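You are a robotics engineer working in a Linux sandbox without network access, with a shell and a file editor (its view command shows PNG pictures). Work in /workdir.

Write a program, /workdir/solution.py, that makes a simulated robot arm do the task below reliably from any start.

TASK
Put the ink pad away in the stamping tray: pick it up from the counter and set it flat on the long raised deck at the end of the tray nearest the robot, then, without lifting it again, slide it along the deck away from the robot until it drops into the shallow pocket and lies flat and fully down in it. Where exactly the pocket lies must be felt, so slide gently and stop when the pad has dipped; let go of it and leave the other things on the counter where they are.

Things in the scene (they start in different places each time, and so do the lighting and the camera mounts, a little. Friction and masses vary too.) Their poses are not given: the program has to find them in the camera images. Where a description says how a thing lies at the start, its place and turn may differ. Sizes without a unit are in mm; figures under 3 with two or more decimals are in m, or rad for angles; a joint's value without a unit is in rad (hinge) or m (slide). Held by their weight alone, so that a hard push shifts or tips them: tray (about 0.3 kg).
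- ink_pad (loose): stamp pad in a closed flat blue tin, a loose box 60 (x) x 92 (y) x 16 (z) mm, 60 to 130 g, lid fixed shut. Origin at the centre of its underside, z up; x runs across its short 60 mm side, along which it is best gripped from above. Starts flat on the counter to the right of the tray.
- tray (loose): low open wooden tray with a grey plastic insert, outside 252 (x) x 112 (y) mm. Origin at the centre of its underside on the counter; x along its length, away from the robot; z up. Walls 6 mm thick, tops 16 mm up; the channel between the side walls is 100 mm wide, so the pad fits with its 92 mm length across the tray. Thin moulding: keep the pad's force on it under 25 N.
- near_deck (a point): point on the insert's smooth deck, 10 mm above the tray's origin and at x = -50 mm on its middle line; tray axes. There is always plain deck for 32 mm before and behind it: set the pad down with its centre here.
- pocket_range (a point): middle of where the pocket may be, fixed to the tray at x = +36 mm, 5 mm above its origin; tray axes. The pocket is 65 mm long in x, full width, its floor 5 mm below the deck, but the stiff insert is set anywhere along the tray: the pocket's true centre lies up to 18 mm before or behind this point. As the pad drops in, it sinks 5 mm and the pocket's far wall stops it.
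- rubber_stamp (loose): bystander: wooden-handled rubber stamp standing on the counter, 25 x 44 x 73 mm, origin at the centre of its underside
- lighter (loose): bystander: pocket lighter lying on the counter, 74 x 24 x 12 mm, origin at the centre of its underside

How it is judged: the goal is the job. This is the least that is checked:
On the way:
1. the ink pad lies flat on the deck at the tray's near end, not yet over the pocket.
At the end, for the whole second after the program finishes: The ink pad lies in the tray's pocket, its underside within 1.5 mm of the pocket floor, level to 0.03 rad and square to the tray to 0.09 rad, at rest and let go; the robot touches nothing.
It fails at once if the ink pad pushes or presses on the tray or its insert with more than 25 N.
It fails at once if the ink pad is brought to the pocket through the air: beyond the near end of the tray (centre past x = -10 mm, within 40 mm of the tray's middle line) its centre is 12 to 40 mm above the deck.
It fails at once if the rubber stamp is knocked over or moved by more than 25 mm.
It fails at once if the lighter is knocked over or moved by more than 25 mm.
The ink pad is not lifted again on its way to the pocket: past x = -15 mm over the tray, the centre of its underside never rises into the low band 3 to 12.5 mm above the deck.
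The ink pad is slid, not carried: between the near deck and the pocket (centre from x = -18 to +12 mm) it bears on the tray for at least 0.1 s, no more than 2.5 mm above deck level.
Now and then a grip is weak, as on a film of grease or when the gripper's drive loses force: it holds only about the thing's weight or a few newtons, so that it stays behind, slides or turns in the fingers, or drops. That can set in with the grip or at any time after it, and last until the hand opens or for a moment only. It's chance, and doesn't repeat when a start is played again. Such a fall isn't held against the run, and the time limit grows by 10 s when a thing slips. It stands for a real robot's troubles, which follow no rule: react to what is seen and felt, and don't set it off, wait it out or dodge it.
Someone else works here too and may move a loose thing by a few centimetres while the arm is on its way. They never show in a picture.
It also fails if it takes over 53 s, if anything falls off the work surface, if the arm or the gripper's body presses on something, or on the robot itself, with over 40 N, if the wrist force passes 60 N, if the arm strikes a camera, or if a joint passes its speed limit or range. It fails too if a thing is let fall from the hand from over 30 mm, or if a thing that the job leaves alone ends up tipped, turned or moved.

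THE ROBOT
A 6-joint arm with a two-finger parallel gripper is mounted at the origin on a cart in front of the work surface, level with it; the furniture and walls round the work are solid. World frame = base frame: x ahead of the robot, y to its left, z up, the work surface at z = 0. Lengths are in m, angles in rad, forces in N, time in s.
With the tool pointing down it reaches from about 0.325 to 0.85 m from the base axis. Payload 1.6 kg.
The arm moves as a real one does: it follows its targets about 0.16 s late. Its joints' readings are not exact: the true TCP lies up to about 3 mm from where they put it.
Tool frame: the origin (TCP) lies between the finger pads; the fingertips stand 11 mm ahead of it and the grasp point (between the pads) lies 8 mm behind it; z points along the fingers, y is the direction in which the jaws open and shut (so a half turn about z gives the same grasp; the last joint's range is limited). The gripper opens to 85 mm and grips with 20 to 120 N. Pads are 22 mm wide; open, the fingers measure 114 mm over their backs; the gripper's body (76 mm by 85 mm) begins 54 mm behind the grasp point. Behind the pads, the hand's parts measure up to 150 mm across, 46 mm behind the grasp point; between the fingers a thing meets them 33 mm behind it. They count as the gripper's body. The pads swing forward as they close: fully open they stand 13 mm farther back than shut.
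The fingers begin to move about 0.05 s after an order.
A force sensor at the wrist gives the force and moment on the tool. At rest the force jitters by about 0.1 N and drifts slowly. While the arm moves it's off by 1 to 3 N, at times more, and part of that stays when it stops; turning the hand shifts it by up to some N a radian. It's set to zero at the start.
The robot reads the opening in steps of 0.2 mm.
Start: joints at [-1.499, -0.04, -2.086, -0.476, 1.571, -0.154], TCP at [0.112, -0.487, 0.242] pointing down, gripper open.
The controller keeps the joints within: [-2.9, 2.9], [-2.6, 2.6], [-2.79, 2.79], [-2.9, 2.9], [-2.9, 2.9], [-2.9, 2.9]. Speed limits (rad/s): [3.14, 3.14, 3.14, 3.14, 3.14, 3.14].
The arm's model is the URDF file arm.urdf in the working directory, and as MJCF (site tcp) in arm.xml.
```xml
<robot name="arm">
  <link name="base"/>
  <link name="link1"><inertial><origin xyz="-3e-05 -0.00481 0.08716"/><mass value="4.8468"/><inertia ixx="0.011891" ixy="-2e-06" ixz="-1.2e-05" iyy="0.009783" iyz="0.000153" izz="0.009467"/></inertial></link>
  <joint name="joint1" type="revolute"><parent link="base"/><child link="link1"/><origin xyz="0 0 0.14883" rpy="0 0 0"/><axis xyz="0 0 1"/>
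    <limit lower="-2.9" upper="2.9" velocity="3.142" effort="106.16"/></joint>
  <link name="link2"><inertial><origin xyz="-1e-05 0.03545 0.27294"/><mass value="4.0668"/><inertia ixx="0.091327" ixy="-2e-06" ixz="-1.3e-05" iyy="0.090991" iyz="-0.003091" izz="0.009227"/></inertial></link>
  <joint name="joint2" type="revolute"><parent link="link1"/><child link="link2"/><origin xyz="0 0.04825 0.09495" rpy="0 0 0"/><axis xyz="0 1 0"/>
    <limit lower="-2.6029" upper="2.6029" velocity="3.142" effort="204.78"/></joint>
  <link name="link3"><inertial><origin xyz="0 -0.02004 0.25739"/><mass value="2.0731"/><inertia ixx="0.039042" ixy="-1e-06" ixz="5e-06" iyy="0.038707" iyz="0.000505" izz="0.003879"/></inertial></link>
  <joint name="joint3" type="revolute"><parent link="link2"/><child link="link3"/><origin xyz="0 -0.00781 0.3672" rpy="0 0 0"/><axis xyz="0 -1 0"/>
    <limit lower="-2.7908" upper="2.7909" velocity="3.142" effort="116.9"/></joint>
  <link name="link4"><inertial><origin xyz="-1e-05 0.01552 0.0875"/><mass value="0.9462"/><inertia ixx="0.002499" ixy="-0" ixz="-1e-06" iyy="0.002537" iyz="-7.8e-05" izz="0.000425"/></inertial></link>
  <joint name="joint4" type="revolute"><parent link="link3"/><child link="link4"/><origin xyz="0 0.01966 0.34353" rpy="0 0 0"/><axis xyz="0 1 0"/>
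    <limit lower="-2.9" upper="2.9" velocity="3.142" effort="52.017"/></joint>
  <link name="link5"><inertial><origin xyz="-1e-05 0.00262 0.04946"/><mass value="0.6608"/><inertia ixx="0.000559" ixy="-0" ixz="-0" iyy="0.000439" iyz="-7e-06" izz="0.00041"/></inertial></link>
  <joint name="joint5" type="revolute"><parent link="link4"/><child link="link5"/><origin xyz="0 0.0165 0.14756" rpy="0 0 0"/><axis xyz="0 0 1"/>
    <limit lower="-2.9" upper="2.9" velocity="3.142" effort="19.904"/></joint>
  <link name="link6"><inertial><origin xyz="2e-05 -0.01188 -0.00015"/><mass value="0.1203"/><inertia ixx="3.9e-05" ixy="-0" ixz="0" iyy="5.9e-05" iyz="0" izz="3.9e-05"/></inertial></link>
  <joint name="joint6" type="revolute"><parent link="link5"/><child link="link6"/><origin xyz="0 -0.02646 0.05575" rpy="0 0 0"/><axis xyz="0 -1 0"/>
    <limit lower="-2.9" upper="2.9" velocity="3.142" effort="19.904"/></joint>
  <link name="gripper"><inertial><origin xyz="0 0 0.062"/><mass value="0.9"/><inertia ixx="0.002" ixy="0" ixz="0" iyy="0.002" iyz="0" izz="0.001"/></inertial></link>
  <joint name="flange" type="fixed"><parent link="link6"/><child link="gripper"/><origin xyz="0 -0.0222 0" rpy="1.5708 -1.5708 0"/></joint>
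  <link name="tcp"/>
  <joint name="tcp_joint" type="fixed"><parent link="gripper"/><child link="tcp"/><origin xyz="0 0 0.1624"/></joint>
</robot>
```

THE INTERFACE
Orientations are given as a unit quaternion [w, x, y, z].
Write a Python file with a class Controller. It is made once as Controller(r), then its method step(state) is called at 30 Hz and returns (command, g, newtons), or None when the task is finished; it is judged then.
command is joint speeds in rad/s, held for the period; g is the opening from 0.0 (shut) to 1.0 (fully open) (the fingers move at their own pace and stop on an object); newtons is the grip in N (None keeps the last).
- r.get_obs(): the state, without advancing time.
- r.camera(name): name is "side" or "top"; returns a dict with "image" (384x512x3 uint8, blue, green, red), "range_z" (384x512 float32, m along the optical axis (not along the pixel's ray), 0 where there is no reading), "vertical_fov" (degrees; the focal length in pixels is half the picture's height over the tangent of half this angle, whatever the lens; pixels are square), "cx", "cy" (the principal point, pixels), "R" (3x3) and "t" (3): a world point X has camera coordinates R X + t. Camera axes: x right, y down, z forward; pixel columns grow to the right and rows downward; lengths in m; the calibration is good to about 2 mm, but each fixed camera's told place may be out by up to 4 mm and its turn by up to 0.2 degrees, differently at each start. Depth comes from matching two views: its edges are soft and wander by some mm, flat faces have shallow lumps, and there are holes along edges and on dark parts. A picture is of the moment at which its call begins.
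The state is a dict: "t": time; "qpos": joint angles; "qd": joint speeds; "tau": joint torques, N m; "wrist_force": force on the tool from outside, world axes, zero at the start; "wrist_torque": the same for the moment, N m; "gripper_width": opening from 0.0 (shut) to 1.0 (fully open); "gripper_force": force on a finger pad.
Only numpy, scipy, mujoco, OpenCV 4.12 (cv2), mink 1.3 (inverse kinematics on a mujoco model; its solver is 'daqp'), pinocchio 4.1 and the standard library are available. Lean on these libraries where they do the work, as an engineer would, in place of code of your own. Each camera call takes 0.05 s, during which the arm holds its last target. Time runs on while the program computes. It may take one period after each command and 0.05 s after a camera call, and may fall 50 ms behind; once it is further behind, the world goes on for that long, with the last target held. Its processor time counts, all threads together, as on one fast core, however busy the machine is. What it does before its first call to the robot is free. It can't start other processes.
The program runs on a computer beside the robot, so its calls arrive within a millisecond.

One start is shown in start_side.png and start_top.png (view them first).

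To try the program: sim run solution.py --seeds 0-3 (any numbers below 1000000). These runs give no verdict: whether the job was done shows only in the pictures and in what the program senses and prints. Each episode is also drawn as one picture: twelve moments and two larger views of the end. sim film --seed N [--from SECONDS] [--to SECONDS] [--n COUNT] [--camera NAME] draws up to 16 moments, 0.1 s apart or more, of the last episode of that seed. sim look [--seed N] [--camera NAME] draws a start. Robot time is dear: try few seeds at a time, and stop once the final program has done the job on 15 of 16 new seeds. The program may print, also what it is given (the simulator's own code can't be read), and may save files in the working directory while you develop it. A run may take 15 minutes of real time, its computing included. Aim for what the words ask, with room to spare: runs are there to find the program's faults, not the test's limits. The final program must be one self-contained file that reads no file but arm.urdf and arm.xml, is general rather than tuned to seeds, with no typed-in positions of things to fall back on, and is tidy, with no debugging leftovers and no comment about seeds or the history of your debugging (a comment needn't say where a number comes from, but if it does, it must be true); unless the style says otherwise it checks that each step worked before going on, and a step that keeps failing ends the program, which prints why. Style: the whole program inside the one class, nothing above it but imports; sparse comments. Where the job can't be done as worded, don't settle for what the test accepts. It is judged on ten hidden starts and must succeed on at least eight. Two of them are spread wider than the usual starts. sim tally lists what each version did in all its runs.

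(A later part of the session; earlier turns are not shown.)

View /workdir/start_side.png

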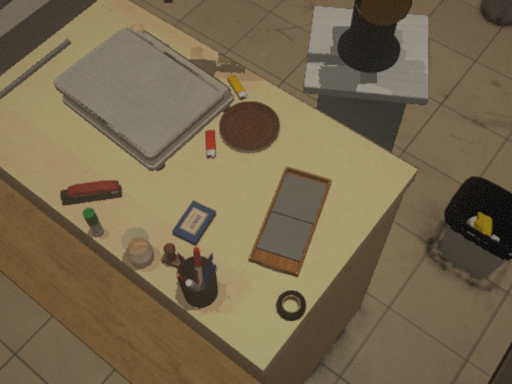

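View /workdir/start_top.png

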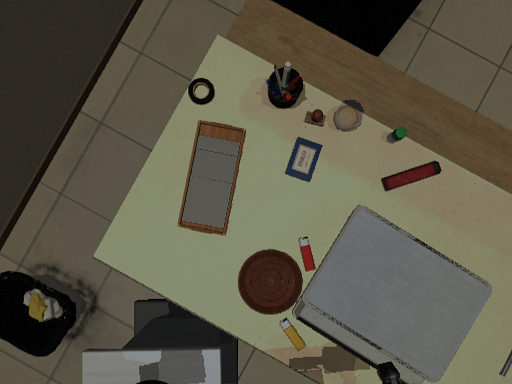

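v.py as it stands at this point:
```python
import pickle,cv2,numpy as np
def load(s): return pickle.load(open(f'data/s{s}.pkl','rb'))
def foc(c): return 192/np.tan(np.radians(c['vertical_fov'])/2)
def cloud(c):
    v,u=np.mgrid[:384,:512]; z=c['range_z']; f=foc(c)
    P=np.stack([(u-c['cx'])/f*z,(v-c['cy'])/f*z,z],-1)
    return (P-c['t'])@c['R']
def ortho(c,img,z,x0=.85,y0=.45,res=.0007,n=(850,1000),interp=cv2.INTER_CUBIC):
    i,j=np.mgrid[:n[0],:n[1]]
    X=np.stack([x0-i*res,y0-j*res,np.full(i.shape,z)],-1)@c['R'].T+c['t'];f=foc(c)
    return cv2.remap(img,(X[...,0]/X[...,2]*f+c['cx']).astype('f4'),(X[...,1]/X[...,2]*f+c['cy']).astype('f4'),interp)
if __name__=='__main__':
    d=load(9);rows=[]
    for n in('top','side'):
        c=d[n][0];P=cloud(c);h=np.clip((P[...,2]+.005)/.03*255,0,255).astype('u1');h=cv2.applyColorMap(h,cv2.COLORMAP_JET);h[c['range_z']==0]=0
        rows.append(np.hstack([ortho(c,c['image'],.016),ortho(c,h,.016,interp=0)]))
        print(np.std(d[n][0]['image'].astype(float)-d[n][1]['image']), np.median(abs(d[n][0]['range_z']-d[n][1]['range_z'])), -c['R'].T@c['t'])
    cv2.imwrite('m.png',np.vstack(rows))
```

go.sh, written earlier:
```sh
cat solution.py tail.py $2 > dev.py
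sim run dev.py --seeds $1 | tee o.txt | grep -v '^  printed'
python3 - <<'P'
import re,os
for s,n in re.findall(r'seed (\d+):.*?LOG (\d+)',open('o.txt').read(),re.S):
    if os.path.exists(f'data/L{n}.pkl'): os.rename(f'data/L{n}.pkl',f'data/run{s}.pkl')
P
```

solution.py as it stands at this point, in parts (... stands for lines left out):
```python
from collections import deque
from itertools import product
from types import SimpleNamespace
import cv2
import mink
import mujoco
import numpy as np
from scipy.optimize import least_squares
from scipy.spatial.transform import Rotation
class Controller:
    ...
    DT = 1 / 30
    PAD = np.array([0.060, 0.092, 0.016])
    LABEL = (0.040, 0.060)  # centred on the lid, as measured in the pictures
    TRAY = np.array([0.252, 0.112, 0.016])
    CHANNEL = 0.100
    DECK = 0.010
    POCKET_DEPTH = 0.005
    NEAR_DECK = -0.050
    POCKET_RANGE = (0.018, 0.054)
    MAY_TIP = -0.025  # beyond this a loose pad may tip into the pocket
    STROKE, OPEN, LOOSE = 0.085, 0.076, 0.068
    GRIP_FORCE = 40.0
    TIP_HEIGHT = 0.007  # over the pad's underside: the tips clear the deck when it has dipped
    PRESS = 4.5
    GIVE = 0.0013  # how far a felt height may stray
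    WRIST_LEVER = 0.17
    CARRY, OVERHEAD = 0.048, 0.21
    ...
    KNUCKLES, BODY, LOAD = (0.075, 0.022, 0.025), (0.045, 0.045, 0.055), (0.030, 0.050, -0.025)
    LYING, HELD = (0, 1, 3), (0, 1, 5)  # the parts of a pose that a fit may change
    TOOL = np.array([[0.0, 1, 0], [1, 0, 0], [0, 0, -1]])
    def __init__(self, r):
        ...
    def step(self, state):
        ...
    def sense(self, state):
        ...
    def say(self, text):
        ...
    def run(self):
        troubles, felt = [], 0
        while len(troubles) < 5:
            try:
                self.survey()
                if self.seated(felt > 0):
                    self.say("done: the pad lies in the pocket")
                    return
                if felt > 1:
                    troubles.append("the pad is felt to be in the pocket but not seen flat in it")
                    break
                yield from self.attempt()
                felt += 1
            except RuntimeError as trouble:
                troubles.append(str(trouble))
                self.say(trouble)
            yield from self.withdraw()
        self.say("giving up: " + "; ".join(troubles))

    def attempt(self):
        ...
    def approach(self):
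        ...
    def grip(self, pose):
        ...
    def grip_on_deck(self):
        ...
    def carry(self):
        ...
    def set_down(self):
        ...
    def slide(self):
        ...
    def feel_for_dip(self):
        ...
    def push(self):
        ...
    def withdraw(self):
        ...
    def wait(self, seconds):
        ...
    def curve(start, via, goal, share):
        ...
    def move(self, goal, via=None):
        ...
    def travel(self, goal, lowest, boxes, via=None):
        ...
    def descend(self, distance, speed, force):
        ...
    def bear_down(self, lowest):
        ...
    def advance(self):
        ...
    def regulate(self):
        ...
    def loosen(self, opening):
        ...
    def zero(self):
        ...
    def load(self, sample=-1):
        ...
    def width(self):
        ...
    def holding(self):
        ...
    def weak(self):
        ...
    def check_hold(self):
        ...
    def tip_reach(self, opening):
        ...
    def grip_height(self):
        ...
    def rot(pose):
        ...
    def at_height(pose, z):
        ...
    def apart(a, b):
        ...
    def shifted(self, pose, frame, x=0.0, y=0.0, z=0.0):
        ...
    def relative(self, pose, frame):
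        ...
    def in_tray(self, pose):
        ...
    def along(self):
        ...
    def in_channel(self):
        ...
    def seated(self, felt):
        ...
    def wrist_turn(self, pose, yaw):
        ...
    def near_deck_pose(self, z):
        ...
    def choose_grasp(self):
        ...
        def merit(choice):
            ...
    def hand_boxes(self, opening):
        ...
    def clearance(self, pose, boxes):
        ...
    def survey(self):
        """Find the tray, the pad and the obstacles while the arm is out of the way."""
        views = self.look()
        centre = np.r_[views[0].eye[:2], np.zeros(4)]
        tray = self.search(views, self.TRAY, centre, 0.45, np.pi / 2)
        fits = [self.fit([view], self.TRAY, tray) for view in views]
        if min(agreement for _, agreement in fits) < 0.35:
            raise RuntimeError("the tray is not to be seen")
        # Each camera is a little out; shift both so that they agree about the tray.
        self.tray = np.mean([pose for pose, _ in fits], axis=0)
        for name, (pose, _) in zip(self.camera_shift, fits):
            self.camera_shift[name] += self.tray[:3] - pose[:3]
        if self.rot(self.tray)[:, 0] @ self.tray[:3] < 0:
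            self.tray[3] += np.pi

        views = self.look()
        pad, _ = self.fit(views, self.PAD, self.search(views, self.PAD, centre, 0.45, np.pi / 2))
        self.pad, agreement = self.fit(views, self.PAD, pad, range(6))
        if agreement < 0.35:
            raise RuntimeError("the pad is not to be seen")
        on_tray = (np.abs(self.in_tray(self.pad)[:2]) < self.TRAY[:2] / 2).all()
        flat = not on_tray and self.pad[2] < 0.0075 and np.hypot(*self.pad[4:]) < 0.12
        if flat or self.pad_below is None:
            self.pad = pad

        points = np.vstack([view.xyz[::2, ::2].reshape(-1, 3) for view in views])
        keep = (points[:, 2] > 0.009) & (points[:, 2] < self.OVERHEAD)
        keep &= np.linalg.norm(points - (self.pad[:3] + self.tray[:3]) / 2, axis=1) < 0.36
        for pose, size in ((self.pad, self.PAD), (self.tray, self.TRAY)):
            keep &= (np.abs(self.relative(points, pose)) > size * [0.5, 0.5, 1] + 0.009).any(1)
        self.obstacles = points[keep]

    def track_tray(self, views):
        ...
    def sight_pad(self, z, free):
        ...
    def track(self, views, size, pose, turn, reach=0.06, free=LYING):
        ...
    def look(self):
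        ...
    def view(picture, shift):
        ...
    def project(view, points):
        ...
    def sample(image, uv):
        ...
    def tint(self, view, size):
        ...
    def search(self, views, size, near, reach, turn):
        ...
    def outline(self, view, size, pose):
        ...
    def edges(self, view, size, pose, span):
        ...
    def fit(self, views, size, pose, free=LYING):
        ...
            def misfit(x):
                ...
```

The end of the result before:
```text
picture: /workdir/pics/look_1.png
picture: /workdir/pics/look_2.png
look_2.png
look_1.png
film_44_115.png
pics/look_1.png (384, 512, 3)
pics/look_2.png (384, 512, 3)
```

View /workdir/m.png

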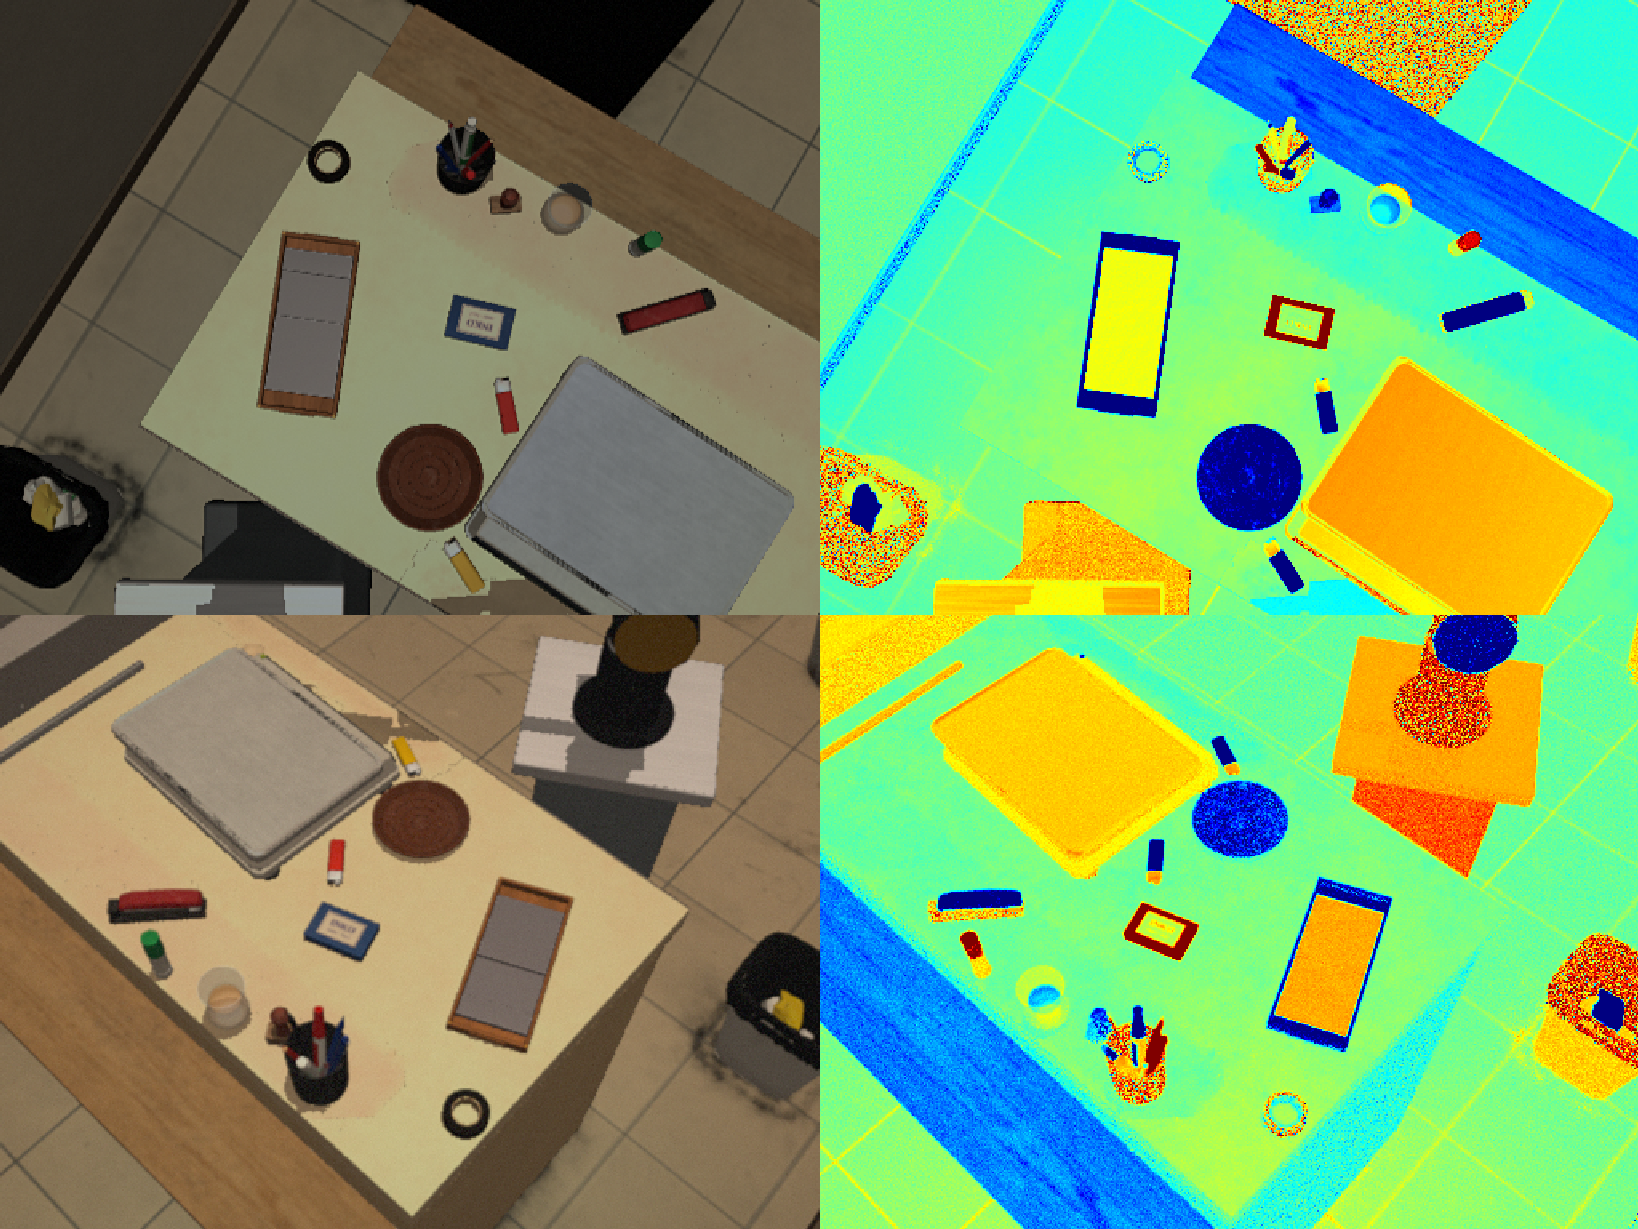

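```bash
cd /workdir; cat > t5.py <<'E'
from v import *
from solution import Controller as C
import copy
np.set_printoptions(precision=1,suppress=True,linewidth=200)
st=load(0)['st']
class R:
    def camera(s,n): return s.d[n]
    def get_obs(s): return st
rng=np.random.default_rng(0)
res={}
for s in range(12):
    d=load(s);r=R();r.d={n:d[n][0] for n in('top','side')}
    c=C(r);c.survey();sh={k:v.copy() for k,v in c.camera_shift.items()};T,P=c.tray.copy(),c.pad.copy()
    for gap in (6,9,12,15,20):
      for a in (0,1.57,3.14,4.71):
        e=gap/2000*np.array([np.cos(a+T[3]),np.sin(a+T[3]),0])
        r.d={n:dict(d[n][0],t=d[n][0]['t']-d[n][0]['R']@(sh[n]+k*e)) for n,k in(('top',1),('side',-1))}
        c=C(r)
        try:
            c.survey();ok='ok' if c.apart(c.tray,T)<.001 and c.apart(c.pad,P)<.001 else 'WRONG'
        except RuntimeError: ok='lost'
        res.setdefault((gap,'along' if a in(0,3.14) else 'across'),[]).append(ok)
for k,v in res.items(): print(k,{x:v.count(x) for x in set(v)})
E
OMP_NUM_THREADS=1 python3 t5.py
```

```text
(6, 'along') {'ok': 24}
(6, 'across') {'ok': 24}
(9, 'along') {'ok': 20, 'WRONG': 4}
(9, 'across') {'ok': 24}
(12, 'along') {'ok': 19, 'WRONG': 5}
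(12, 'across') {'ok': 13, 'lost': 11}
(15, 'along') {'ok': 13, 'lost': 2, 'WRONG': 9}
(15, 'across') {'lost': 20, 'ok': 4}
(20, 'along') {'lost': 2, 'WRONG': 22}
(20, 'across') {'lost': 24}
```

```bash
cd /workdir; python3 - <<'E'
s=open('solution.py').read()
a="        fits = [self.fit([view], self.TRAY, tray) for view in views]\n"
assert a in s
s=s.replace(a,"""        fits = [self.fit([view], self.TRAY, self.search([view], self.TRAY, tray, 0.03, 0.15))
                for view in views]
""")
open('solution.py','w').write(s)
E
OMP_NUM_THREADS=1 python3 t5.py
cat > t6.py <<'E'
from v import *
from solution import Controller as C
st=load(0)['st']
class R:
    def camera(s,n): return s.d[n]
    def get_obs(s): return st
for s in range(12):
    d=load(s);r=R();r.d={n:d[n][0] for n in('top','side')}
    c=C(r);c.survey();vs=c.look();out=[]
    mm=cv2.minMaxLoc
    for size,p in((c.TRAY,c.tray),(c.PAD,c.pad)):
        b=[]
        for hide in(0,1):
            if hide:
                for v in vs:
                    m=(np.abs(c.relative(v.xyz,p))[...,:2]<size[:2]/2+.012).all(-1);v.wood[m]=0;v.blue[m]=0
            sc=[]
            cv2.minMaxLoc=lambda x:(sc.append(mm(x)[1]),mm(x))[1]
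            c.search(vs,size,np.r_[vs[0].eye[:2],0,0,0,0],.45,np.pi/2);b.append(max(sc));cv2.minMaxLoc=mm
        out.append('true %.2f best rival %.2f'%tuple(b))
    print(s,out)
E
python3 t6.py
```

```text
(6, 'along') {'ok': 24}
(6, 'across') {'ok': 24}
(9, 'along') {'ok': 24}
(9, 'across') {'ok': 24}
(12, 'along') {'ok': 24}
(12, 'across') {'ok': 24}
(15, 'along') {'ok': 24}
(15, 'across') {'ok': 24}
(20, 'along') {'ok': 24}
(20, 'across') {'ok': 24}
0 ['true 0.77 best rival 0.34', 'true 1.61 best rival 0.16']
1 ['true 0.88 best rival 0.36', 'true 1.61 best rival 0.22']
2 ['true 0.92 best rival 0.34', 'true 1.61 best rival 0.16']
3 ['true 0.78 best rival 0.37', 'true 1.75 best rival 0.16']
4 ['true 1.14 best rival 0.37', 'true 1.01 best rival 0.12']
5 ['true 1.23 best rival 0.43', 'true 1.17 best rival 0.10']
6 ['true 0.99 best rival 0.46', 'true 1.10 best rival 0.08']
7 ['true 1.00 best rival 0.41', 'true 1.33 best rival 0.11']
8 ['true 1.04 best rival 0.44', 'true 1.03 best rival 0.11']
9 ['true 1.02 best rival 0.42', 'true 1.14 best rival 0.08']
10 ['true 0.57 best rival 0.27', 'true 1.02 best rival 0.18']
11 ['true 0.71 best rival 0.28', 'true 1.26 best rival 0.14']
```

```bash
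cd /workdir; sed -i 's/"; ".join(troubles))/"; ".join(dict.fromkeys(troubles)))/' solution.py; sed -n 1,420p solution.py; sim run solution.py --seeds 109
```

```text
from collections import deque
from itertools import product
from types import SimpleNamespace

import cv2
import mink
import mujoco
import numpy as np
from scipy.optimize import least_squares
from scipy.spatial.transform import Rotation


class Controller:
    """Sets the ink pad on the tray's deck and slides it until it is felt to dip into the pocket.

    A pose is [x, y, z, yaw, pitch, roll]. The hand's pose has x along the jaws and z up, like
    the pad's. Steps are generators that yield once a period and raise RuntimeError on failure.
    """

    DT = 1 / 30
    PAD = np.array([0.060, 0.092, 0.016])
    LABEL = (0.040, 0.060)  # centred on the lid, as measured in the pictures
    TRAY = np.array([0.252, 0.112, 0.016])
    CHANNEL = 0.100
    DECK = 0.010
    POCKET_DEPTH = 0.005
    NEAR_DECK = -0.050
    POCKET_RANGE = (0.018, 0.054)
    MAY_TIP = -0.025  # beyond this a loose pad may tip into the pocket

    STROKE, OPEN, LOOSE = 0.085, 0.076, 0.068
    GRIP_FORCE = 40.0
    TIP_HEIGHT = 0.007  # over the pad's underside: the tips clear the deck when it has dipped
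    PRESS = 4.5
    GIVE = 0.0013  # how far a felt height may stray
    WRIST_LEVER = 0.17
    CARRY, OVERHEAD = 0.048, 0.21
    # Boxes round the hand: half length, half width, underside over the TCP.
    KNUCKLES, BODY, LOAD = (0.075, 0.022, 0.025), (0.045, 0.045, 0.055), (0.030, 0.050, -0.025)
    LYING, HELD = (0, 1, 3), (0, 1, 5)  # the parts of a pose that a fit may change
    TOOL = np.array([[0.0, 1, 0], [1, 0, 0], [0, 0, -1]])

    def __init__(self, r):
        cv2.setNumThreads(1)
        self.r = r
        model = mujoco.MjModel.from_xml_path("arm.xml")
        self.ik, self.fk = mink.Configuration(model), mink.Configuration(model)
        self.task = mink.FrameTask("tcp", "site", 1.0, 0.5)
        self.limits = [mink.ConfigurationLimit(model)]
        self.forces = deque(maxlen=8)
        self.sense(r.get_obs())
        self.q = self.state["qpos"].copy()
        self.ik.update(self.q)
        self.home, self.target = self.hand.copy(), self.hand.copy()
        self.opening = self.OPEN
        self.camera_shift = {"top": np.zeros(3), "side": np.zeros(3)}
        self.counter = 0.0  # the counter's height as the arm measures it
        self.tare = np.zeros(3)
        self.tray = self.pad = self.obstacles = self.grasp = self.touched = None
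        self.pad_below = None  # the pad's underside below the TCP, once it has been gripped
        self.offset = np.zeros(3)  # where the cameras see the held pad, in the hand's frame
        self.picked_at = None  # set while the pad is aloft
        self.plan = self.run()

    def step(self, state):
        self.sense(state)
        try:
            next(self.plan)
        except StopIteration:
            return None
        turn = mink.SO3.from_matrix(self.rot(self.target) @ self.TOOL)
        self.task.set_target(mink.SE3.from_rotation_and_translation(turn, self.target[:3]))
        for _ in range(2):
            change = mink.solve_ik(self.ik, [self.task], 1.0, "daqp", 1e-6, limits=self.limits)
            self.ik.integrate_inplace(change, 1.0)
        speed = (self.ik.q - self.q) / self.DT
        speed /= max(1.0, np.abs(speed).max() / 2.4)
        self.q += speed * self.DT
        return speed, self.opening / self.STROKE, self.GRIP_FORCE

    def sense(self, state):
        self.state = state
        self.forces.append(np.array(state["wrist_force"]))
        self.fk.update(state["qpos"])
        tcp = self.fk.get_transform_frame_to_world("tcp", "site")
        turn = Rotation.from_matrix(tcp.rotation().as_matrix() @ self.TOOL)
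        self.hand = np.r_[tcp.translation(), turn.as_euler("ZYX")]

    def say(self, text):
        print(f"{self.state['t']:5.1f} s  {text}")

    # The job

    def run(self):
        troubles, felt = [], 0
        while len(troubles) < 5:
            try:
                self.survey()
                if self.seated(felt > 0):
                    self.say("done: the pad lies in the pocket")
                    return
                if felt > 1:
                    troubles.append("the pad is felt to be in the pocket but not seen flat in it")
                    break
                yield from self.attempt()
                felt += 1
            except RuntimeError as trouble:
                troubles.append(str(trouble))
                self.say(trouble)
            yield from self.withdraw()
        self.say("giving up: " + "; ".join(dict.fromkeys(troubles)))

    def attempt(self):
        yield from self.approach()
        if not self.in_channel():
            yield from self.grip(self.grasp)
            yield from self.carry()
            yield from self.set_down()
            yield from self.slide()
        elif self.in_tray(self.pad)[0] < self.MAY_TIP:
            yield from self.grip_on_deck()
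            yield from self.slide()
        else:
            yield from self.push()

    def approach(self):
        """Bring the open fingers down round the pad, following it if it has been moved."""
        lowest = self.OVERHEAD
        for _ in range(4):
            self.grasp, self.opening = self.choose_grasp()
            hover = self.shifted(self.grasp, self.grasp, z=0.022)
            yield from self.travel(hover, max(lowest, hover[2] + 0.01), self.hand_boxes(self.opening))
            yield from self.wait(0.25)
            views = self.look()
            self.track_tray(views)
            seen = self.track(views, self.PAD, self.pad, np.pi / 2)
            if seen is None or self.apart(seen, self.pad) < 0.004:
                break  # if the hand hides the pad, touch alone checks the grasp
            self.say("the pad has been moved")
            self.pad, lowest = seen, 0.0
        else:
            raise RuntimeError("the pad does not stay in one place")

        self.zero()
        first_time = self.pad_below is None
        distance, speed = (0.028, 0.016) if first_time else (0.022, 0.012)
        if (yield from self.descend(distance, speed, 4.0)):
            raise RuntimeError("the fingers met something on their way down")
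        if first_time:
            if not (yield from self.descend(0.016, 0.007, 2.0)):
                raise RuntimeError("the fingertips did not find the counter")
            self.counter = self.touched - self.tip_reach(self.opening)
            self.grasp[2] = self.counter + self.grip_height()

    def grip(self, pose):
        for _ in range(3):
            yield from self.move(pose)
            yield from self.wait(0.2)
            self.zero()
            self.opening = 0.0
            yield from self.wait(0.55)
            if not self.holding():
                raise RuntimeError("the fingers did not close on the pad")
            if not self.weak():
                self.pad_below = self.hand[2] - pose[2] + self.grip_height()
                return
            self.say("the grip is weak: gripping again")
            yield from self.loosen(self.LOOSE)
        raise RuntimeError("the grip stays weak")

    def grip_on_deck(self):
        """Take the pad afresh where it lies on the deck, and centre it in the channel."""
        yield from self.grip(self.at_height(self.target, self.counter + self.DECK + self.grip_height()))
        self.sight_pad(self.DECK, self.LYING)
        if not self.in_channel():
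            raise RuntimeError("the pad does not lie between the tray's walls")
        yield from self.move(self.shifted(self.target, self.tray, y=-self.in_tray(self.pad)[1]))

    def carry(self):
        """Lift the pad, bring it in over the tray's side and line it up over the near deck."""
        self.picked_at = self.target.copy()
        self.offset = self.relative(self.pad, self.grasp) * [0, 1, 0]
        boxes = self.hand_boxes(self.PAD[0]) + [self.LOAD]
        high = self.counter + self.pad_below + self.CARRY
        yield from self.move(self.at_height(self.target, high))
        self.track_tray(self.look())
        goal = self.near_deck_pose(high)
        via = self.shifted(goal, self.tray, y=self.in_tray(self.target)[1])
        yield from self.travel(goal, high, boxes, via)
        for _ in range(5):
            yield from self.wait(0.25)
            self.check_hold()
            self.sight_pad(self.hand[2] - self.counter - self.pad_below, self.HELD)
            goal = self.near_deck_pose(self.target[2])
            off = self.apart(goal, self.target)
            if self.target[2] < high - 0.005 and off < 0.004:
                yield from self.move(goal)
                return
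            yield from self.travel(self.at_height(goal, high), high, boxes)
            if off < 0.012:
                droop = self.PAD[1] / 2 * abs(np.sin(self.pad[5]))
                yield from self.move(self.at_height(goal, high - 0.021 + min(droop, 0.012)))
        raise RuntimeError("the pad could not be lined up with the tray")

    def set_down(self):
        yield from self.wait(0.2)
        self.zero()
        deck = self.counter + self.DECK + self.pad_below
        touched = yield from self.descend(self.target[2] - deck - 0.004, 0.011, 2.5)
        if not touched:
            touched = yield from self.descend(0.0065, 0.005, 2.0)
        self.picked_at = None
        if not touched or self.touched > deck + 0.0018:
            self.say("the pad has shifted in the fingers: letting it settle")
            yield from self.loosen(self.OPEN)
            self.sight_pad(self.DECK, self.LYING)
            if not self.in_channel():
                raise RuntimeError("the pad does not lie between the tray's walls")
            yield from self.grip_on_deck()
        yield from self.wait(0.4)
        self.say("the pad is on the near deck")

    def slide(self):
        for _ in range(3):
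            if (yield from self.feel_for_dip()):
                return
            self.say("the pad slips in the fingers")
            if self.along() > self.MAY_TIP:
                break
            yield from self.loosen(self.LOOSE)
            yield from self.grip_on_deck()
        yield from self.push()

    def feel_for_dip(self):
        """Slide under a light load, which vanishes over the pocket. False if the grip gives way."""
        first, last = self.POCKET_RANGE
        firm = yield from self.bear_down(self.counter + self.DECK + self.pad_below - 0.002)
        level = self.hand[2]
        while firm:
            loads = deque([self.PRESS] * 15, maxlen=15)
            while self.load() > max(1.2, np.median(loads) - 2.5) and self.hand[2] > level - self.GIVE:
                if self.along() > last + 0.006:
                    raise RuntimeError("no dip was felt along the deck")
                self.check_hold()
                loads.append(self.load())
                self.advance()
                self.regulate()
                yield
            depth = self.POCKET_DEPTH if self.along() > first - 0.010 else 0.0
            firm = yield from self.bear_down(level - depth - self.GIVE)
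            sunk = level - self.hand[2]
            if firm and abs(sunk - self.POCKET_DEPTH) < self.GIVE:
                self.say(f"the pad dipped {sunk * 1000:.1f} mm at x = {self.along() * 1000:.0f} mm")
                return True
            firm = firm and sunk < self.GIVE
        return False

    def push(self):
        """Push a pad that lies loose in the channel until the pocket's far wall stops it."""
        yield from self.loosen(self.LOOSE)
        height = self.counter + self.DECK + 0.004 + self.tip_reach(self.LOOSE)
        yield from self.move(self.at_height(self.target, height))
        yield from self.wait(0.4)
        first, last = self.POCKET_RANGE
        # The wrist's moment shows so small a push more clearly than its force does.
        axis = self.rot(self.tray)[:, 1] / self.WRIST_LEVER
        rest = self.state["wrist_torque"] @ axis
        pushes = deque([0.0] * 3, maxlen=3)
        while (x := self.along() - (self.LOOSE - self.PAD[0]) / 2) < last + 0.008:
            pushes.append(self.state["wrist_torque"] @ axis - rest)
            if x > first - 0.006 and min(pushes) > 0.8:
                self.say(f"the far wall stopped the pad at x = {x * 1000:.0f} mm")
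                yield from self.move(self.shifted(self.target, self.tray, x=-0.003))
                return
            if max(pushes) > 8:
                raise RuntimeError("the pad is stuck in the channel")
            self.advance()
            yield
        raise RuntimeError("the pocket's far wall was not felt")

    def withdraw(self):
        """Let go, after putting back a pad that is still aloft, and clear the cameras' view."""
        source, self.picked_at = self.picked_at, None
        if source is not None:
            yield from self.wait(0.4)
            if self.width() > 0.005 and self.state["gripper_force"] > 0.2:
                across = self.in_tray(source)[1] - self.in_tray(self.target)[1]
                yield from self.travel(self.at_height(source, source[2] + 0.02), source[2] + self.CARRY,
                                       self.hand_boxes(self.PAD[0]) + [self.LOAD],
                                       self.shifted(self.target, self.tray, y=across))
                yield from self.wait(0.3)
                self.zero()
                yield from self.descend(0.02, 0.011, 2.5)
        if 0.005 < self.width() < self.OPEN - 0.002:
            yield from self.loosen(self.OPEN)
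        if self.apart(self.target, self.home) > 0.01:
            yield from self.move(self.at_height(self.target, self.OVERHEAD))
            self.opening = self.OPEN
            yield from self.move(self.home)
        yield from self.wait(0.1)

    # Motion and touch

    def wait(self, seconds):
        for _ in range(round(seconds / self.DT)):
            yield

    @staticmethod
    def curve(start, via, goal, share):
        via = (start + goal) / 2 if via is None else via
        return (1 - share) ** 2 * start + 2 * share * (1 - share) * via + share ** 2 * goal

    def move(self, goal, via=None):
        start = self.target.copy()
        corner = start if via is None else via
        legs = np.abs(corner - start) + np.abs(goal - corner)
        length, angle = np.linalg.norm(legs[:3]), np.linalg.norm(legs[3:])
        if length + 0.05 * angle < 0.0002:
            return
        pace = 2.3 if self.picked_at is None else 3.2
        seconds = max(0.2, pace * np.sqrt(length), 0.4 * pace * angle, 0.3 * pace * np.sqrt(angle))
        for u in np.linspace(0, 1, round(seconds / self.DT) + 1)[1:]:
            self.target = self.curve(start, via, goal, u ** 3 * (10 - 15 * u + 6 * u * u))
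            yield
            if self.picked_at is not None:
                self.check_hold()

    def travel(self, goal, lowest, boxes, via=None):
        """Go to a pose at the lowest height at which the way is clear."""
        way = [self.curve(self.target, via, goal, s) for s in np.linspace(0, 1, 12)]
        needed = min(0.012, self.clearance(way[0], boxes), self.clearance(way[-1], boxes)) - 0.002
        z = lowest
        while z < self.OVERHEAD and any(self.clearance(self.at_height(p, z), boxes) < needed for p in way):
            z += 0.03
        yield from self.move(self.at_height(self.target, max(z, self.target[2])))
        yield from self.move(self.at_height(goal, z), None if via is None else self.at_height(via, z))
        yield from self.move(goal)

    def descend(self, distance, speed, force):
        """Advance along the fingers until they bear a load; tells whether they did."""
        for _ in range(round(distance / speed / self.DT)):
            self.target = self.shifted(self.target, self.target, z=-speed * self.DT)
            yield
            if self.picked_at is not None:
                self.check_hold()
            if self.load() > force and self.load(-2) > force / 4:
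                self.touched = self.hand[2]
                self.target[2] = self.touched - 0.0006
                return True
        return False

    def bear_down(self, lowest):
        """Press until the load is carried at a steady height; fails if the hand sinks too far."""
        heights = deque(maxlen=8)
        for tick in range(round(4 / self.DT)):
            self.check_hold()
            if self.hand[2] < lowest or (tick * self.DT > 0.5 and self.weak()):
                return False
            heights.append(self.hand[2] if self.load() > self.PRESS - 1.3 else np.nan)
            if len(heights) == heights.maxlen and np.ptp(heights) < 0.0002:
                return True
            self.regulate()
            if self.load() < 1.0:
                self.target[2] -= 0.002 * self.DT
            yield
        return False

    def advance(self):
        """One period's way along the tray, slowly where the pocket may be."""
        speed = np.interp(self.along() - self.POCKET_RANGE[0], [-0.020, -0.008], [0.022, 0.009])
        self.target = self.shifted(self.target, self.tray, x=speed * self.DT)

    def regulate(self):
        self.target[2] += 0.0006 * np.clip(self.load() - self.PRESS, -6, 12) * self.DT

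    def loosen(self, opening):
        self.opening = opening
        yield from self.wait(0.35)

    def zero(self):
        self.tare = np.median(self.forces, axis=0)

    def load(self, sample=-1):
        return (self.forces[sample] - self.tare)[2]

    def width(self):
        return self.state["gripper_width"] * self.STROKE

    def holding(self):
        return abs(self.width() - self.PAD[0]) < 0.005

    def weak(self):
        return self.state["gripper_force"] < 0.7 * self.GRIP_FORCE

    def check_hold(self):
        if not self.holding():
            raise RuntimeError("the pad slipped out of the fingers")

    def tip_reach(self, opening):
        """How far the fingertips stand ahead of the TCP; they swing back in an arc as they open."""
        return 0.011 - 0.013 * (opening / self.STROKE) ** 2.6

    def grip_height(self):
        return self.TIP_HEIGHT + self.tip_reach(self.PAD[0])

    # Geometry

    @staticmethod
    def rot(pose):
        return Rotation.from_euler("ZYX", pose[3:]).as_matrix()

    @staticmethod
    def at_height(pose, z):
        return np.r_[pose[:2], z, pose[3:]]

    @staticmethod
    def apart(a, b):
        """About how far the pad's ends would be displaced between two poses, in plan."""
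        return np.linalg.norm(a[:2] - b[:2]) + 0.05 * abs((a[3] - b[3] + np.pi / 2) % np.pi - np.pi / 2)

seed 109: ran (27.97 s, 0.51 s of it while the program computed)
  peaks (forces smoothed over 0.04 s; joint_speed as a share of its limit): {'wrist_N': 13.27, 'joint_speed': 0.55}
  printed:
     14.8 s  the pad is on the near deck
     23.1 s  the pad dipped 4.9 mm at x = 39 mm
     26.4 s  done: the pad lies in the pocket
seed 109 drawn, picture: /workdir/pics/film_45_109.png
1 run
```

```bash
cd /workdir; cat > fe.py <<'E'
B2=Controller
class Controller(B2):
    n=0
    def carry(s):
        s.n+=1
        for i,_ in enumerate(super().carry()):
            if s.n==1 and i==11: s.opening=.064
            if s.n==1 and i==17: s.opening=0.
            yield
E
cat > ff.py <<'E'
B2=Controller
class Controller(B2):
    n=0
    def sight_pad(s,*a):
        s.n+=1
        if s.n==1: raise RuntimeError('TEST not seen')
        super().sight_pad(*a)
E
bash go.sh 14 fe.py; bash go.sh 15 ff.py
```

```text
seed 14: ran (38.26 s, 0.74 s of it while the program computed)
  peaks (forces smoothed over 0.04 s; joint_speed as a share of its limit): {'wrist_N': 14.03, 'joint_speed': 0.72}
    LOG 220457
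       survey tray [472.5 -97.6 174.9] pad in tray [ 115.1 -184.5    0. ] skew -0.994 tilt [0. 0.] False
      8.2 s  the pad slipped out of the fingers
       survey tray [472.5 -97.6 174.7] pad in tray [ 113.4 -187.8    0. ] skew -1.005 tilt [0. 0.] False
     24.4 s  the pad is on the near deck
       counter -0.5 touch err -0.2
     33.4 s  the pad dipped 4.9 mm at x = 40 mm
       survey tray [473.6 -97.4 175.1] pad in tray [40.8  1.   6.8] skew -0.001 tilt [-21.3   9. ] True
     36.6 s  done: the pad lies in the pocket
seed 14 drawn, picture: /workdir/pics/film_46_14.png
1 run
seed 15: ran (43.55 s, 0.43 s of it while the program computed)
  peaks (forces smoothed over 0.04 s; joint_speed as a share of its limit): {'wrist_N': 10.83, 'joint_speed': 0.7}
    LOG 226206
       survey tray [ 485.1  -98.8 -275.4] pad in tray [ 158.5 -157.6    0. ] skew -0.481 tilt [0. 0.] False
     10.1 s  TEST not seen
       survey tray [ 484.8  -98.7 -275.1] pad in tray [ 157.4 -157.2    0. ] skew -0.493 tilt [0. 0.] False
     30.5 s  the pad is on the near deck
       counter -0.5 touch err -0.2
     38.8 s  the pad dipped 4.9 mm at x = 37 mm
       survey tray [ 485.1  -98.8 -275.1] pad in tray [38.1  0.9  6.5] skew -0.019 tilt [ 1.4 -7.5] True
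     41.9 s  done: the pad lies in the pocket
seed 15 drawn, picture: /workdir/pics/film_47_15.png
1 run
```

```bash
cd /workdir; sim run solution.py --seeds 200-207 | grep -v -e '^  printed' -e drawn | sed 's/(forces smoothed.*limit)//'
```

```text
seed 200: ran (27.74 s, 0.51 s of it while the program computed)
  peaks : {'wrist_N': 12.38, 'joint_speed': 0.69}
     14.6 s  the pad is on the near deck
     22.9 s  the pad dipped 4.9 mm at x = 38 mm
     26.1 s  done: the pad lies in the pocket
seed 201: ran (27.53 s, 0.43 s of it while the program computed)
  peaks : {'wrist_N': 13.65, 'joint_speed': 0.61}
     14.8 s  the pad is on the near deck
     22.8 s  the pad dipped 4.9 mm at x = 35 mm
     25.9 s  done: the pad lies in the pocket
seed 202: ran (26.24 s, 0.44 s of it while the program computed)
  peaks : {'wrist_N': 14.56, 'joint_speed': 0.48}
     14.3 s  the pad is on the near deck
     21.5 s  the pad dipped 4.9 mm at x = 27 mm
     24.7 s  done: the pad lies in the pocket
seed 203: ran (27.79 s, 0.66 s of it while the program computed)
  peaks : {'wrist_N': 16.66, 'joint_speed': 0.77}; upsets: ['ink_pad was moved 23 mm at 2.4 s']
      3.3 s  the pad has been moved
     16.1 s  the pad is on the near deck
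     23.0 s  the pad dipped 4.9 mm at x = 28 mm
     26.1 s  done: the pad lies in the pocket
seed 204: ran (25.52 s, 0.62 s of it while the program computed)
  peaks : {'wrist_N': 11.09, 'joint_speed': 0.77}
     15.1 s  the pad is on the near deck
     20.7 s  the pad dipped 4.9 mm at x = 17 mm
     23.9 s  done: the pad lies in the pocket
seed 205: ran (29.49 s, 0.66 s of it while the program computed)
  peaks : {'wrist_N': 11.78, 'joint_speed': 0.77}; upsets: ['ink_pad was moved 21 mm at 1.7 s']
      3.1 s  the pad has been moved
      9.0 s  the grip is weak: gripping again
     17.2 s  the pad is on the near deck
     24.7 s  the pad dipped 5.0 mm at x = 32 mm
     27.9 s  done: the pad lies in the pocket
seed 206: ran (30.68 s, 0.75 s of it while the program computed)
  peaks : {'wrist_N': 11.3, 'joint_speed': 0.77}; upsets: ['ink_pad was moved 22 mm at 2.4 s']
      3.2 s  the pad has been moved
     16.3 s  the pad is on the near deck
     25.8 s  the pad dipped 4.9 mm at x = 49 mm
     29.0 s  done: the pad lies in the pocket
seed 207: ran (29.18 s, 0.38 s of it while the program computed)
  peaks : {'wrist_N': 13.83, 'joint_speed': 0.52}; upsets: ['ink_pad was moved 16 mm at 1.3 s']
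      3.0 s  the pad has been moved
     15.4 s  the pad is on the near deck
     24.3 s  the pad dipped 4.9 mm at x = 47 mm
     27.5 s  done: the pad lies in the pocket
8 run
```

```bash
cd /workdir; sim run solution.py --seeds 208-215 | grep -v -e '^  printed' -e drawn | sed 's/(forces smoothed.*limit)//'; sim tally | tail -6; python3 - <<'E'
import cv2,glob,numpy as np
ims=[]
for s in range(200,216):
    f=glob.glob(f'pics/film_*_{s}.png')[0]
    im=cv2.imread(f)[675:];a=im[50:350,170:500];b=im[110:410,600+170:600+500]
    t=cv2.resize(np.hstack([a,b]),None,fx=.78,fy=.78,interpolation=cv2.INTER_AREA);cv2.putText(t,str(s),(4,16),0,.6,(0,0,255),2);ims.append(t)
cv2.imwrite('m.png',np.vstack([np.hstack(ims[i:i+4]) for i in range(0,16,4)]))
E
```

View /workdir/m.png

```text
seed 208: ran (29.09 s, 0.62 s of it while the program computed)
  peaks : {'wrist_N': 7.81, 'joint_speed': 0.51}
     14.6 s  the pad is on the near deck
     24.3 s  the pad dipped 4.9 mm at x = 50 mm
     27.4 s  done: the pad lies in the pocket
seed 209: ran (26.79 s, 0.39 s of it while the program computed)
  peaks : {'wrist_N': 8.38, 'joint_speed': 0.62}
     15.3 s  the pad is on the near deck
     21.9 s  the pad dipped 4.9 mm at x = 23 mm
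     25.2 s  done: the pad lies in the pocket
seed 210: ran (27.19 s, 0.56 s of it while the program computed)
  peaks : {'wrist_N': 18.08, 'joint_speed': 0.62}; upsets: ['ink_pad was moved 23 mm at 1.8 s']
      3.2 s  the pad has been moved
     16.3 s  the pad is on the near deck
     22.4 s  the pad dipped 4.9 mm at x = 18 mm
     25.6 s  done: the pad lies in the pocket
seed 211: ran (27.06 s, 0.56 s of it while the program computed)
  peaks : {'wrist_N': 13.62, 'joint_speed': 0.6}; upsets: ['ink_pad was moved 22 mm at 1.9 s']
      3.2 s  the pad has been moved
     15.6 s  the pad is on the near deck
     22.3 s  the pad dipped 4.9 mm at x = 29 mm
     25.4 s  done: the pad lies in the pocket
seed 212: ran (25.6 s, 0.4 s of it while the program computed)
  peaks : {'wrist_N': 13.45, 'joint_speed': 0.61}
     14.5 s  the pad is on the near deck
     20.8 s  the pad dipped 4.9 mm at x = 24 mm
     24.0 s  done: the pad lies in the pocket
seed 213: ran (27.81 s, 0.51 s of it while the program computed)
  peaks : {'wrist_N': 11.6, 'joint_speed': 0.54}
      7.8 s  the grip is weak: gripping again
     15.5 s  the pad is on the near deck
     23.0 s  the pad dipped 4.9 mm at x = 30 mm
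     26.1 s  done: the pad lies in the pocket
seed 214: ran (27.9 s, 0.43 s of it while the program computed)
  peaks : {'wrist_N': 14.67, 'joint_speed': 0.46}; upsets: ['ink_pad was moved 24 mm at 1.5 s']
      3.1 s  the pad has been moved
     15.6 s  the pad is on the near deck
     23.1 s  the pad dipped 5.0 mm at x = 34 mm
     26.3 s  done: the pad lies in the pocket
seed 215: ran (29.06 s, 0.76 s of it while the program computed)
  peaks : {'wrist_N': 18.43, 'joint_speed': 0.63}; upsets: ['ink_pad was moved 25 mm at 1.5 s']
      3.1 s  the pad has been moved
     16.4 s  the pad is on the near deck
     24.1 s  the pad dipped 4.9 mm at x = 36 mm
     27.3 s  done: the pad lies in the pocket
8 run
version 10, dev.py: 1 runs, on seeds 13; peak wrist force 15 N, highest fall 1 mm, largest shift of a thing to be left alone 0 mm
version 11, solution.py: 16 runs, on seeds 100-115; peak wrist force 14 N, highest fall 0 mm, largest shift of a thing to be left alone 1 mm
version 12, dev.py: 1 runs, on seeds 100; peak wrist force 13 N, highest fall 0 mm, largest shift of a thing to be left alone 0 mm
version 13, solution.py as it stands: 17 runs, on seeds 109,200-215; peak wrist force 18 N, highest fall 0 mm, largest shift of a thing to be left alone 0 mm
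version 14, dev.py: 1 runs, on seeds 14; peak wrist force 14 N, highest fall 11 mm, largest shift of a thing to be left alone 0 mm
version 15, dev.py: 1 runs, on seeds 15; peak wrist force 11 N, highest fall 0 mm, largest shift of a thing to be left alone 0 mm
```

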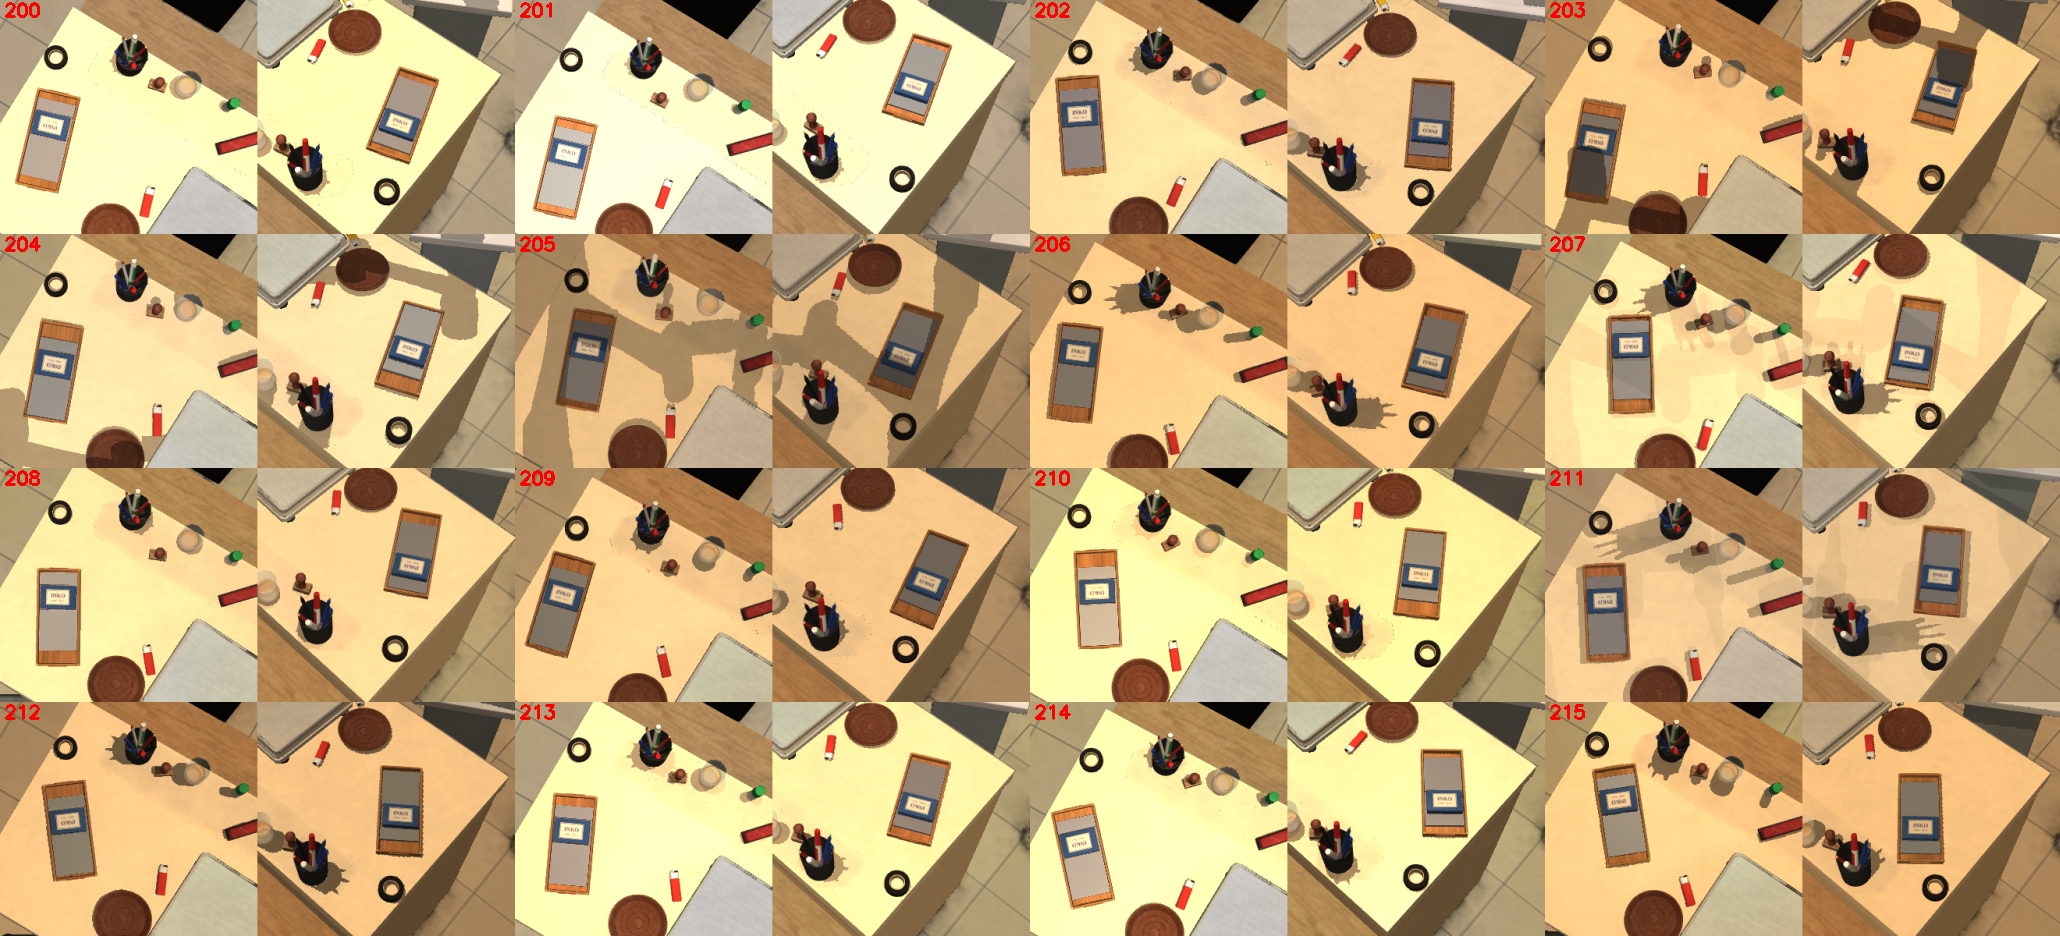

